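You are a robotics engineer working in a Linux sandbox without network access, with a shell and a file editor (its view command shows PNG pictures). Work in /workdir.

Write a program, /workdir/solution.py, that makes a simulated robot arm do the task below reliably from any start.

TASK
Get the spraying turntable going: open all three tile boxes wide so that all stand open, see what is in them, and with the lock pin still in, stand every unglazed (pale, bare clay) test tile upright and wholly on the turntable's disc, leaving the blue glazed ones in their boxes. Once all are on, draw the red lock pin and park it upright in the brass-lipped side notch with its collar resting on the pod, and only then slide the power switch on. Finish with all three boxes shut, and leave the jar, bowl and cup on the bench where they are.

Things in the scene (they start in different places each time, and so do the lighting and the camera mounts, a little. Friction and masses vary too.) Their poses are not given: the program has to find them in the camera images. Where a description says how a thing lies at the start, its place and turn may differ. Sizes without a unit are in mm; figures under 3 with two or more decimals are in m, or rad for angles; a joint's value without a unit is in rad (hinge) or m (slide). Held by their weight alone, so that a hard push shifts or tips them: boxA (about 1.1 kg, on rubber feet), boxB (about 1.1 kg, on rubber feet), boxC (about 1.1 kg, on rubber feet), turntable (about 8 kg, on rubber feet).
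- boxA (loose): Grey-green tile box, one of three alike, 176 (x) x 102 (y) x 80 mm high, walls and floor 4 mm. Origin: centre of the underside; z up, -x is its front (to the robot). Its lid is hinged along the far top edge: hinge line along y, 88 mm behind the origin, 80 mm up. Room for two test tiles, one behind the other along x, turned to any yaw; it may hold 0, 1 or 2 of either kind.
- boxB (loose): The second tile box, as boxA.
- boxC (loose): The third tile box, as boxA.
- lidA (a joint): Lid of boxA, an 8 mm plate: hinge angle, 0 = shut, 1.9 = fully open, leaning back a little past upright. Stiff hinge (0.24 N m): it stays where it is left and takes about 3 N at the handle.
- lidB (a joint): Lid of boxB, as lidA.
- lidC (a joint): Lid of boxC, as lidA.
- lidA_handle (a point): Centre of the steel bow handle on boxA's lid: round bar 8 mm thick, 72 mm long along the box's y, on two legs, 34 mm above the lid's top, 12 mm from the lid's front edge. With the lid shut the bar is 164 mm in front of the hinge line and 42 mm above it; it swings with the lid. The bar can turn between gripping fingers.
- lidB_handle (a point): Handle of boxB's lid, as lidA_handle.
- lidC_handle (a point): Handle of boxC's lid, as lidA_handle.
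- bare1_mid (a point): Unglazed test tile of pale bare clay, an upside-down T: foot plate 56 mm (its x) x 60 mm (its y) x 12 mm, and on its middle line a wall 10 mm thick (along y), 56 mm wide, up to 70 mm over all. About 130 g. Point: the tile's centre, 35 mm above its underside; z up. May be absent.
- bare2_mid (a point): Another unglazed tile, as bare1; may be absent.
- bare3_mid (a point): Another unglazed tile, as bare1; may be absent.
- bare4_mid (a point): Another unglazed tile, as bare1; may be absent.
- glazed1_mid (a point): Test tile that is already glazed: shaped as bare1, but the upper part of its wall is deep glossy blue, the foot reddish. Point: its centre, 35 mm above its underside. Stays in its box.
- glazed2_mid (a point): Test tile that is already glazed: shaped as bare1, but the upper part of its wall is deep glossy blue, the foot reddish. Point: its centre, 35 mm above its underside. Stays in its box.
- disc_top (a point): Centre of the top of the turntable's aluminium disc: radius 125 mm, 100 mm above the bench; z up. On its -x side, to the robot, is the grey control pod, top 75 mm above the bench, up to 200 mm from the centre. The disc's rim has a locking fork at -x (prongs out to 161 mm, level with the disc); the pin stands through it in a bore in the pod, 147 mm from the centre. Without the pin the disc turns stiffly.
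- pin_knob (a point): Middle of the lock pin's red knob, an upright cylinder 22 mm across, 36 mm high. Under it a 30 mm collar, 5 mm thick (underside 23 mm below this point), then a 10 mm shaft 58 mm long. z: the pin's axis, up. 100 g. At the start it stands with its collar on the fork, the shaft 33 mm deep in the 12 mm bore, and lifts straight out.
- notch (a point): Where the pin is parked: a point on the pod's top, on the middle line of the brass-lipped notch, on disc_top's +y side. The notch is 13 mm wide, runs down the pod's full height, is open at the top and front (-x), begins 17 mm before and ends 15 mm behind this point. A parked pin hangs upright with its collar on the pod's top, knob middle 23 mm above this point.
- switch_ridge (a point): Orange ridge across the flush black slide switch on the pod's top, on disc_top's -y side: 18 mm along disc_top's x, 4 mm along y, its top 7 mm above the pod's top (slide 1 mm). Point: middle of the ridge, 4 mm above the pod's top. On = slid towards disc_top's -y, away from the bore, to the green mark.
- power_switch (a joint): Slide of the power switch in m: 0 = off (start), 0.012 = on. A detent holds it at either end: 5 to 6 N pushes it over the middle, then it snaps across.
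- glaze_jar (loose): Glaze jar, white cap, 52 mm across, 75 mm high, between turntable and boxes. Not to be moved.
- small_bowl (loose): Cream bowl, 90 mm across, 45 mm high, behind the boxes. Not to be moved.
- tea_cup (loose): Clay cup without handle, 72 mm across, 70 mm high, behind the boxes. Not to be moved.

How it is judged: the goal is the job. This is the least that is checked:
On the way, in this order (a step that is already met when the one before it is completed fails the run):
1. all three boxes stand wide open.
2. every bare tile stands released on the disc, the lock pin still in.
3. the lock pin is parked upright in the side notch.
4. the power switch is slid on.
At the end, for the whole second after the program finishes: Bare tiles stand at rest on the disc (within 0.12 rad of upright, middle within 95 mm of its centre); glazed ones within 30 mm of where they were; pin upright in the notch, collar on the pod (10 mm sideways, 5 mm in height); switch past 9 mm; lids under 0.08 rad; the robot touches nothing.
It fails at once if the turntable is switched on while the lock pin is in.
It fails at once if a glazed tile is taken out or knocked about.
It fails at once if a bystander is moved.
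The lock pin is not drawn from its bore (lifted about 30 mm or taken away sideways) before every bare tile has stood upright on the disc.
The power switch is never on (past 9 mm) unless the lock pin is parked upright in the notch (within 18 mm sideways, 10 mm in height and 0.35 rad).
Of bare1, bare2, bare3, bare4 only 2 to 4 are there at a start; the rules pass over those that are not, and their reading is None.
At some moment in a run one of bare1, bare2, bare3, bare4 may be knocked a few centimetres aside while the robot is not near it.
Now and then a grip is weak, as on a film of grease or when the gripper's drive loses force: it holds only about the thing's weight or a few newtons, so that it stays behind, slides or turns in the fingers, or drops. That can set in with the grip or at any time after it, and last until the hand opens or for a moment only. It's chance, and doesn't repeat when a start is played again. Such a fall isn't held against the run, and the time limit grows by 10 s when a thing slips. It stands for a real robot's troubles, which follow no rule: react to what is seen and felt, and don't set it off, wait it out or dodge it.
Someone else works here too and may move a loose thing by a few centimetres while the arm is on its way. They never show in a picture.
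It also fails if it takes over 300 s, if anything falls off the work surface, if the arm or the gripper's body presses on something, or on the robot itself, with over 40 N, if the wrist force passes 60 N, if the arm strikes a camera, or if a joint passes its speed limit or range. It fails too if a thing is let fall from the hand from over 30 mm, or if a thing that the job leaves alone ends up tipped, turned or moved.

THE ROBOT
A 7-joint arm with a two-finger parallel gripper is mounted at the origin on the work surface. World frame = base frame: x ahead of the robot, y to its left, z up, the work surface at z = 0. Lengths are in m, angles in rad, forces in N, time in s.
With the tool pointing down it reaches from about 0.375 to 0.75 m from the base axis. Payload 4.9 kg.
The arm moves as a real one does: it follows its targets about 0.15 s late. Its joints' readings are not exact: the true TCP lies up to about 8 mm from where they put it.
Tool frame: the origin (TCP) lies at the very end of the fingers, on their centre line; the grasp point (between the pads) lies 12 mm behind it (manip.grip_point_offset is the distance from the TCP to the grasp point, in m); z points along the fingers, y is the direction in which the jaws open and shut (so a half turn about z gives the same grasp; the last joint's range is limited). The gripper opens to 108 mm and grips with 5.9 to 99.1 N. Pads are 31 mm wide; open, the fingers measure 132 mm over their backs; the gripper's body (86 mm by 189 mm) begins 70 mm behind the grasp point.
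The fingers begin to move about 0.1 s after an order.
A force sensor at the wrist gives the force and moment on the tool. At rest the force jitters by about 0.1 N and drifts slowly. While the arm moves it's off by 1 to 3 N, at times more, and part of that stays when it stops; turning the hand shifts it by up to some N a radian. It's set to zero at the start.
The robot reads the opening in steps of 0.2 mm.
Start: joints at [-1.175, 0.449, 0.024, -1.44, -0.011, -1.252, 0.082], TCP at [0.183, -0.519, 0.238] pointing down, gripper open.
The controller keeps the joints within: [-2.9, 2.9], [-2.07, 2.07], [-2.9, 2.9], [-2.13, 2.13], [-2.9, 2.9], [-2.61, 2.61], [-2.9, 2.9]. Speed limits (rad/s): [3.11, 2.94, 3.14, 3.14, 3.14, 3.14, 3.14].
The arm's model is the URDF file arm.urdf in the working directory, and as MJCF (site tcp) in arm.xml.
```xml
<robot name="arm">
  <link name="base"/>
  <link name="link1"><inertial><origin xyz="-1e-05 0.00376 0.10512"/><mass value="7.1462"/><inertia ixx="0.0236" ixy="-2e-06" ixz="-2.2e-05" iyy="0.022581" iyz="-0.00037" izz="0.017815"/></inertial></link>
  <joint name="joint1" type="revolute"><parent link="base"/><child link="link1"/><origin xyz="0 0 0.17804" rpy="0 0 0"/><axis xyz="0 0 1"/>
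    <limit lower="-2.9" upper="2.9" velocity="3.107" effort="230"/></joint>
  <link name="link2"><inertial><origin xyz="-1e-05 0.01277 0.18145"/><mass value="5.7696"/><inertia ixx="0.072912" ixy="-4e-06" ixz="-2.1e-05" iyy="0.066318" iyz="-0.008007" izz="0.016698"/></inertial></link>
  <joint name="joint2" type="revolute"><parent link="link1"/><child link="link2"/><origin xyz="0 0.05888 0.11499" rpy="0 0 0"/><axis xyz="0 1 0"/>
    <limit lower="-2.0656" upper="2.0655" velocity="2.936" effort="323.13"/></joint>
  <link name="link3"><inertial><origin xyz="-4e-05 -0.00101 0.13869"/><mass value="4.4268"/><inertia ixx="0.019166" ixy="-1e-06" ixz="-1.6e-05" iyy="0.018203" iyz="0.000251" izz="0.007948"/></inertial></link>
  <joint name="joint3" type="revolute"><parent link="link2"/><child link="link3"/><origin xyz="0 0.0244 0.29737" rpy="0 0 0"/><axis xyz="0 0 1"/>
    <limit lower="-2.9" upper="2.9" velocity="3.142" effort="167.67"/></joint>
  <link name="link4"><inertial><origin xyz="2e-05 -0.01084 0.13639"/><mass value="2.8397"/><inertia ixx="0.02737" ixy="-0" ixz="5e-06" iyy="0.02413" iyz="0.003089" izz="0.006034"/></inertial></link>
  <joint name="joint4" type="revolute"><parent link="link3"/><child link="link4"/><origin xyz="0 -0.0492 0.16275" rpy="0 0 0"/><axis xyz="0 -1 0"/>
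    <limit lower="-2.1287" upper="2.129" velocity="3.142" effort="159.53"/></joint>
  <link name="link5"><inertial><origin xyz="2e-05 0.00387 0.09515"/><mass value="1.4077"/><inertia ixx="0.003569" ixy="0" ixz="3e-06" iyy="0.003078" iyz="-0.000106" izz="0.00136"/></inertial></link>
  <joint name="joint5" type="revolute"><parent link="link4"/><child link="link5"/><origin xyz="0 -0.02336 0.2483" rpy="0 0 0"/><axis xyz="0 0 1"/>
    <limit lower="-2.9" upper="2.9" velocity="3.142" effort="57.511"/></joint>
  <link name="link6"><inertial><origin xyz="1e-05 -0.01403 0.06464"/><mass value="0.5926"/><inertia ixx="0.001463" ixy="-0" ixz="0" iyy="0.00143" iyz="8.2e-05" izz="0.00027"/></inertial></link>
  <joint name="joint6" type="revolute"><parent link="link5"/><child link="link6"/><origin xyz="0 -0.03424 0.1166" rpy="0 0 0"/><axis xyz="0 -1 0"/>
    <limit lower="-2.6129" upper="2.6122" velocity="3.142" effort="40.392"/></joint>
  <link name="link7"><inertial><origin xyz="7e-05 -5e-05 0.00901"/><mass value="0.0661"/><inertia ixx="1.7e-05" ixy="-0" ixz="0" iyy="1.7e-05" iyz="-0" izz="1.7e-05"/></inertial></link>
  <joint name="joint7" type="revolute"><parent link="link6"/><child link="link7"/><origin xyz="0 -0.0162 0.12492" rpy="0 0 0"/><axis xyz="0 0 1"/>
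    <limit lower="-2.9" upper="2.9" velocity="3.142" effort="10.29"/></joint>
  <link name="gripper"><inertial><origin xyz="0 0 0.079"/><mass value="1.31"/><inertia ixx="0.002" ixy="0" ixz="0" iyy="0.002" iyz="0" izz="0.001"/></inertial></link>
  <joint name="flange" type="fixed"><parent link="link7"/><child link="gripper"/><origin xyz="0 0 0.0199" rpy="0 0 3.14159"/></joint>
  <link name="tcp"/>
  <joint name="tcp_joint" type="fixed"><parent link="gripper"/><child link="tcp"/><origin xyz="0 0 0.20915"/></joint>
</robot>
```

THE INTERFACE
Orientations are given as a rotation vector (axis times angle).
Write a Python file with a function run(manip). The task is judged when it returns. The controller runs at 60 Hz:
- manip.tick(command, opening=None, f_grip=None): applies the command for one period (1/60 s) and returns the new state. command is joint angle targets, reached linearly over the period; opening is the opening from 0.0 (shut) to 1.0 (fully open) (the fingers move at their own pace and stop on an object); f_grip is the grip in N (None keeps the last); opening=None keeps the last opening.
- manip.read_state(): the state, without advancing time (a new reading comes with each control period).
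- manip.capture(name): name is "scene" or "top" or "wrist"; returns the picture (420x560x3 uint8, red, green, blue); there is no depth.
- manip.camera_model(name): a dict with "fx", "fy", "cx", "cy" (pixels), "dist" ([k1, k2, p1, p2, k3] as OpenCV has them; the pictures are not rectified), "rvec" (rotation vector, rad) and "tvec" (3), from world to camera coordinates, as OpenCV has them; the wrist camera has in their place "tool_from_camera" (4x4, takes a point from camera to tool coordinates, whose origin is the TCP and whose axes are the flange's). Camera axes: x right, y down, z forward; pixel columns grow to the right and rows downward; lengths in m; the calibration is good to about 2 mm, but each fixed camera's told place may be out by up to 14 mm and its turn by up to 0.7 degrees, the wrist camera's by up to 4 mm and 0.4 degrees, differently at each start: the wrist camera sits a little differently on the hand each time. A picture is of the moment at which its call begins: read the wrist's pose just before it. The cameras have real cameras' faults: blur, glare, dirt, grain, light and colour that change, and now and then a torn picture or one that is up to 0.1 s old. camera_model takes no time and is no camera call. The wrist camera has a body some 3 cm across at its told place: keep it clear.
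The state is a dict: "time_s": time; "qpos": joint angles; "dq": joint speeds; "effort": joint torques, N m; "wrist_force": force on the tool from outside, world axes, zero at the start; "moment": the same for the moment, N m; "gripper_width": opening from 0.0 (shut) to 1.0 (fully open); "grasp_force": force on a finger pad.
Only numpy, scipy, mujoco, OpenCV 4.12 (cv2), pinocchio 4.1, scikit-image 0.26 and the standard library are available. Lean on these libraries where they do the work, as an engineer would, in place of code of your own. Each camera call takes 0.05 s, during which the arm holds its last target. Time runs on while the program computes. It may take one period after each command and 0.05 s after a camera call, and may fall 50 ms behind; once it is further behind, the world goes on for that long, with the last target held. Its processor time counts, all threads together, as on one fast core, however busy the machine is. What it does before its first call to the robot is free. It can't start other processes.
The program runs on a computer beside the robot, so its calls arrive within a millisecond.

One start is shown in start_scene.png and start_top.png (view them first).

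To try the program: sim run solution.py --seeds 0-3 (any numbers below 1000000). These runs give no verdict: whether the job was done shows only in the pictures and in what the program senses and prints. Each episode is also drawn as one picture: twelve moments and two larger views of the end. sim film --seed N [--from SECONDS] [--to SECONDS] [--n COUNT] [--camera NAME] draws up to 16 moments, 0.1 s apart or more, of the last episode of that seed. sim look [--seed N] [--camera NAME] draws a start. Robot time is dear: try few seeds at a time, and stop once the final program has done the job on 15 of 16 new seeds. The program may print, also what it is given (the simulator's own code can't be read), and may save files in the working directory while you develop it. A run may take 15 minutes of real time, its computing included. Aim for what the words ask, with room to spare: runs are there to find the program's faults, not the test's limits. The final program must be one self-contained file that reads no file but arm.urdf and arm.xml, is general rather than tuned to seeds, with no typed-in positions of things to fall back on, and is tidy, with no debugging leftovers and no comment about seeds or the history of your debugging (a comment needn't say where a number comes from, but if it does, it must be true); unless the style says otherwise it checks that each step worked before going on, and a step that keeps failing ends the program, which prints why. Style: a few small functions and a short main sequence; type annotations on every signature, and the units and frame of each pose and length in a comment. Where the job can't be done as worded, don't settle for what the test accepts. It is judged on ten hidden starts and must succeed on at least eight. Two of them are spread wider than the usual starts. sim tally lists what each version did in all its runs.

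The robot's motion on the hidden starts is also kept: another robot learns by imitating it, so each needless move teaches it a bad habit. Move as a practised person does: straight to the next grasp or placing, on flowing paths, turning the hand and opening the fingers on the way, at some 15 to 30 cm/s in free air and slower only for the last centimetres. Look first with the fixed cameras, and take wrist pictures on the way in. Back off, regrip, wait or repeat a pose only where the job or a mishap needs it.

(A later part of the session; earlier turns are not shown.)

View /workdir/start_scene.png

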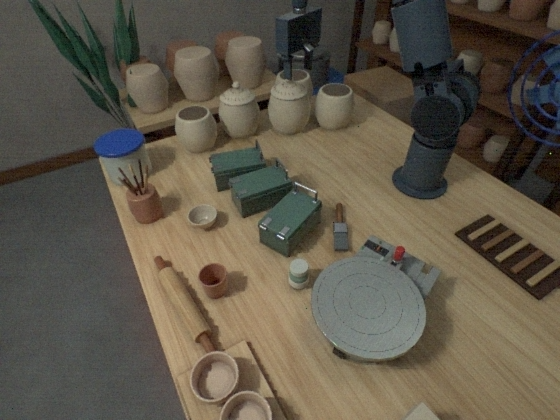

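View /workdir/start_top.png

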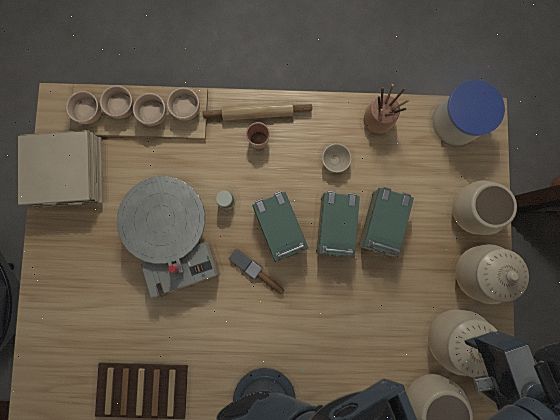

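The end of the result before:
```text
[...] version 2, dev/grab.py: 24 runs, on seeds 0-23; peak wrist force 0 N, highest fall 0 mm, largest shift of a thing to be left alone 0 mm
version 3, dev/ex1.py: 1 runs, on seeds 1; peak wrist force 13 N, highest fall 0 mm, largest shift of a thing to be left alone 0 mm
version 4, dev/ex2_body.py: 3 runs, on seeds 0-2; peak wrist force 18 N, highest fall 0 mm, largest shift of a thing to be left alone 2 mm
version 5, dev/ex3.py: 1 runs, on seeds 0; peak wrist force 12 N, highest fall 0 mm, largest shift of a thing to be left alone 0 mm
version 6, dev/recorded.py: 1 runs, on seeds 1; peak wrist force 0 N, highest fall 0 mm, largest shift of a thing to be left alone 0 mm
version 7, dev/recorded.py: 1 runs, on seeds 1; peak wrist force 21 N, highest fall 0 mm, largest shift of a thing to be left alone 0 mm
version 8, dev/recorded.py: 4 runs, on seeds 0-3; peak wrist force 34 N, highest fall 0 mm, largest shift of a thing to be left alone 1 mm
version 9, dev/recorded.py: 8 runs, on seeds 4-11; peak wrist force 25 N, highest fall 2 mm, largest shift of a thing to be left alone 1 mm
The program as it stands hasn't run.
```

View /workdir/start_scene.png

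View /workdir/start_top.png

```bash
cd /workdir && python3 dev/show.py 10 sum; python3 dev/show.py 4 ev | grep -v 'fit n=' | head -60; python3 dev/show.py 7 ev | tail -22
```

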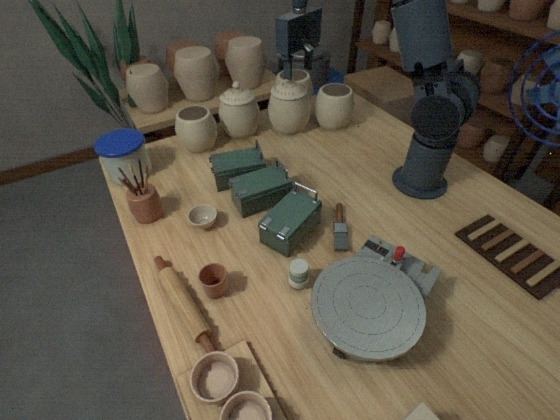

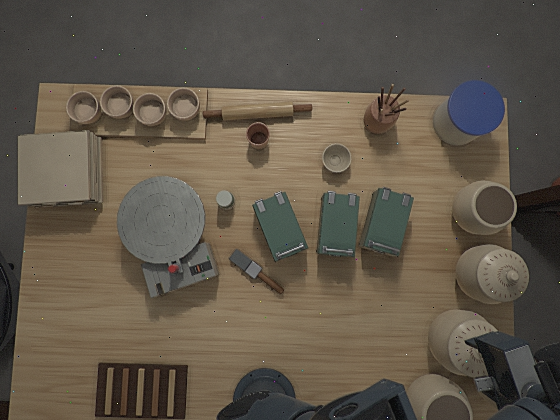

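```text
  0.19-  1.98 open_box/take_handle/approach            F  2.4 dq1.17
  2.04-  2.59 open_box/take_handle/descend             F  1.3 dq0.23
  2.61-  3.23 open_box/take_handle                     F  9.8 dq0.22
  3.24-  4.92 open_box/swing_lid                       F  9.4 dq0.65
  4.94-  5.81 open_box                                 F  5.1 dq0.65
  5.83-  7.46 open_box/take_handle/approach            F  2.9 dq0.87
  7.53-  8.03 open_box/take_handle/descend             F  1.4 dq0.24
  8.04-  8.66 open_box/take_handle                     F  6.7 dq0.21
  8.68- 10.32 open_box/swing_lid                       F  8.8 dq0.82
 10.34- 11.19 open_box                                 F  7.1 dq0.82
 11.21- 12.93 open_box/take_handle/approach            F  2.9 dq1.09
 12.99- 13.49 open_box/take_handle/descend             F  1.4 dq0.22
 13.51- 14.12 open_box/take_handle                     F  6.4 dq0.19
 14.14- 15.79 open_box/swing_lid                       F  9.3 dq0.76
 15.81- 16.64 open_box                                 F  5.8 dq0.76
 16.66- 17.51 look_inside                              F  2.5 dq1.06
 17.57- 19.59 pick_tile/approach                       F  2.3 dq1.59
 19.66- 20.34 pick_tile/descend                        F  1.7 dq0.21
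 20.36- 21.52 pick_tile                                F  4.7 dq0.40
 21.54- 24.99 set_down                                 F 10.5 dq0.45
 25.01- 27.01 pick_tile/approach                       F  2.4 dq0.65
 27.07- 27.74 pick_tile/descend                        F  1.3 dq0.18
 27.76- 28.93 pick_tile                                F  6.3 dq0.41
 28.94- 32.52 set_down                                 F  8.7 dq0.76
 32.54- 35.26 pick_tile/approach                       F  2.6 dq0.52
 35.33- 36.04 pick_tile/descend                        F  1.3 dq0.28
 36.06- 37.38 pick_tile                                F  8.0 dq0.75
 37.39- 41.92 set_down                                 F 18.6 dq0.75
 41.94- 43.09 park_pin/approach                        F  2.2 dq0.51
 43.16- 43.77 park_pin/descend                         F  1.4 dq0.23
 43.79- 47.91 park_pin                                 F 23.8 dq0.40
 47.92- 48.79 switch_on/approach                       F  2.7 dq0.55
 48.86- 51.17 switch_on                                F  6.3 dq0.37
 51.29- 53.31 shut_box/take_handle/approach            F  2.7 dq1.05
 53.38- 54.06 shut_box/take_handle/descend             F  1.8 dq0.25
 54.08- 54.61 shut_box/take_handle                     F  2.8 dq0.19
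 54.62- 56.31 shut_box/swing_lid                       F 13.3 dq0.72
 56.33- 57.88 shut_box                                 F 24.4 dq0.50
 57.89- 59.64 shut_box/take_handle/approach            F  2.3 dq1.09
 59.71- 60.39 shut_box/take_handle/descend             F  1.5 dq0.29
 60.41- 60.94 shut_box/take_handle                     F  4.6 dq0.22
 60.96- 62.66 shut_box/swing_lid                       F 14.4 dq0.79
 62.67- 64.16 shut_box                                 F 26.9 dq0.56
 64.17- 65.86 shut_box/take_handle/approach            F  2.3 dq0.89
 65.92- 66.62 shut_box/take_handle/descend             F  1.5 dq0.21
 66.64- 67.17 shut_box/take_handle                     F  4.2 dq0.20
 67.19- 68.81 shut_box/swing_lid                       F 12.0 dq0.68
 68.83- 70.33 shut_box                                 F 26.3 dq0.53
 70.34- 70.83                                          F  1.8 dq0.41
 16.60 find_tiles -> (40.4 1.7 -0.0 -4.9)G (-42.0 1.2 0.0 24.0)b [12 ms]
 16.60 find_tiles -> (41.7 0.6 -0.0 -6.9)b [8 ms]
 17.93 find_tiles -> (39.3 -0.3 -0.0 141.4)G [8 ms]
 17.93 plan_grasp -> tile (595.4 -181.9 3.3 -17.6) [0.0, 0.0, -12.0, 0.0, 32.0, 32.0] [4 ms]
 19.77 find_tiles -> (-2.2 0.8 0.0 -6.0)b [7 ms]
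 21.70 plan_spot -> (35.0 35.0 100.0 0.0) [5 ms]
 25.27 find_tiles -> (40.5 1.7 -0.0 -4.4)G (-42.0 1.0 0.0 24.5)b [8 ms]
 25.27 find_tiles ->  [4 ms]
 25.27 find_tiles -> (39.5 -0.1 -0.0 142.1)G [8 ms]
 25.67 plan_grasp -> tile (484.6 -303.1 3.1 -2.0) [0.0, 0.0, 0.0, 0.0, 32.0, 32.0] [7 ms]
 28.45 find_tiles -> (-1.0 -0.8 -0.0 25.1)b [8 ms]
 29.63 find_tiles -> (31.7 30.7 -0.0 -0.6)b [24 ms]
 30.38 plan_spot -> (-35.0 35.0 100.0 0.0) [2 ms]
 30.40 MISHAP in set_down: it slipped out of the fingers
 39.02 offset_seen -> 0.0041 [0.85] [0 ms]
 41.42 offset_seen -> 0.0030 [0.4] [0 ms]
 41.42 offset_seen -> 0.0014 [0.39] [0 ms]
 43.43 lid_angle -> 1.850 [16 ms]
 49.67 lid_angle -> 1.839 [12 ms]
 56.02 lid_angle -> 1.840 [8 ms]
 58.80 MISHAP in switch_on: the switch is not on
 59.98    pic31 wrist fit n=146 (565.4 287.1 3.1 30.0) score [0.55] agree 0.68
 59.98 offset_seen -> 0.0051 [0.84] [0 ms]
 62.40    pic32 wrist fit n=146 (566.6 286.7 2.8 29.7) score [0.42] agree 0.63
 62.40 offset_seen -> 0.0040 [0.37] [0 ms]
 62.40    pic33 wrist fit n=146 (566.2 287.0 3.0 29.9) score [0.52] agree 0.63
 62.40 offset_seen -> 0.0041 [0.46] [0 ms]
 62.40 MISHAP in switch_on: the switch is not on
 63.58    pic34 wrist fit n=146 (565.4 287.1 3.0 30.1) score [0.55] agree 0.68
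 63.58 offset_seen -> 0.0051 [0.84] [4 ms]
 65.98    pic35 wrist fit n=146 (566.6 286.7 2.9 29.7) score [0.42] agree 0.63
 65.98 offset_seen -> 0.0040 [0.37] [0 ms]
 65.98    pic36 wrist fit n=146 (566.2 287.0 3.0 29.9) score [0.52] agree 0.64
 65.98 offset_seen -> 0.0041 [0.46] [0 ms]
 65.98 MISHAP in switch_on: the switch is not on
 67.18    pic37 wrist fit n=146 (565.6 287.2 3.3 30.0) score [0.55] agree 0.64
 67.18 offset_seen -> 0.0041 [0.83] [0 ms]
 69.58    pic38 wrist fit n=146 (566.5 286.6 2.7 29.7) score [0.42] agree 0.63
 69.58 offset_seen -> 0.0030 [0.36] [4 ms]
 69.58    pic39 wrist fit n=146 (566.2 287.1 3.1 29.9) score [0.52] agree 0.64
 69.58 offset_seen -> 0.0041 [0.47] [4 ms]
 69.58 MISHAP in switch_on: the switch is not on
```

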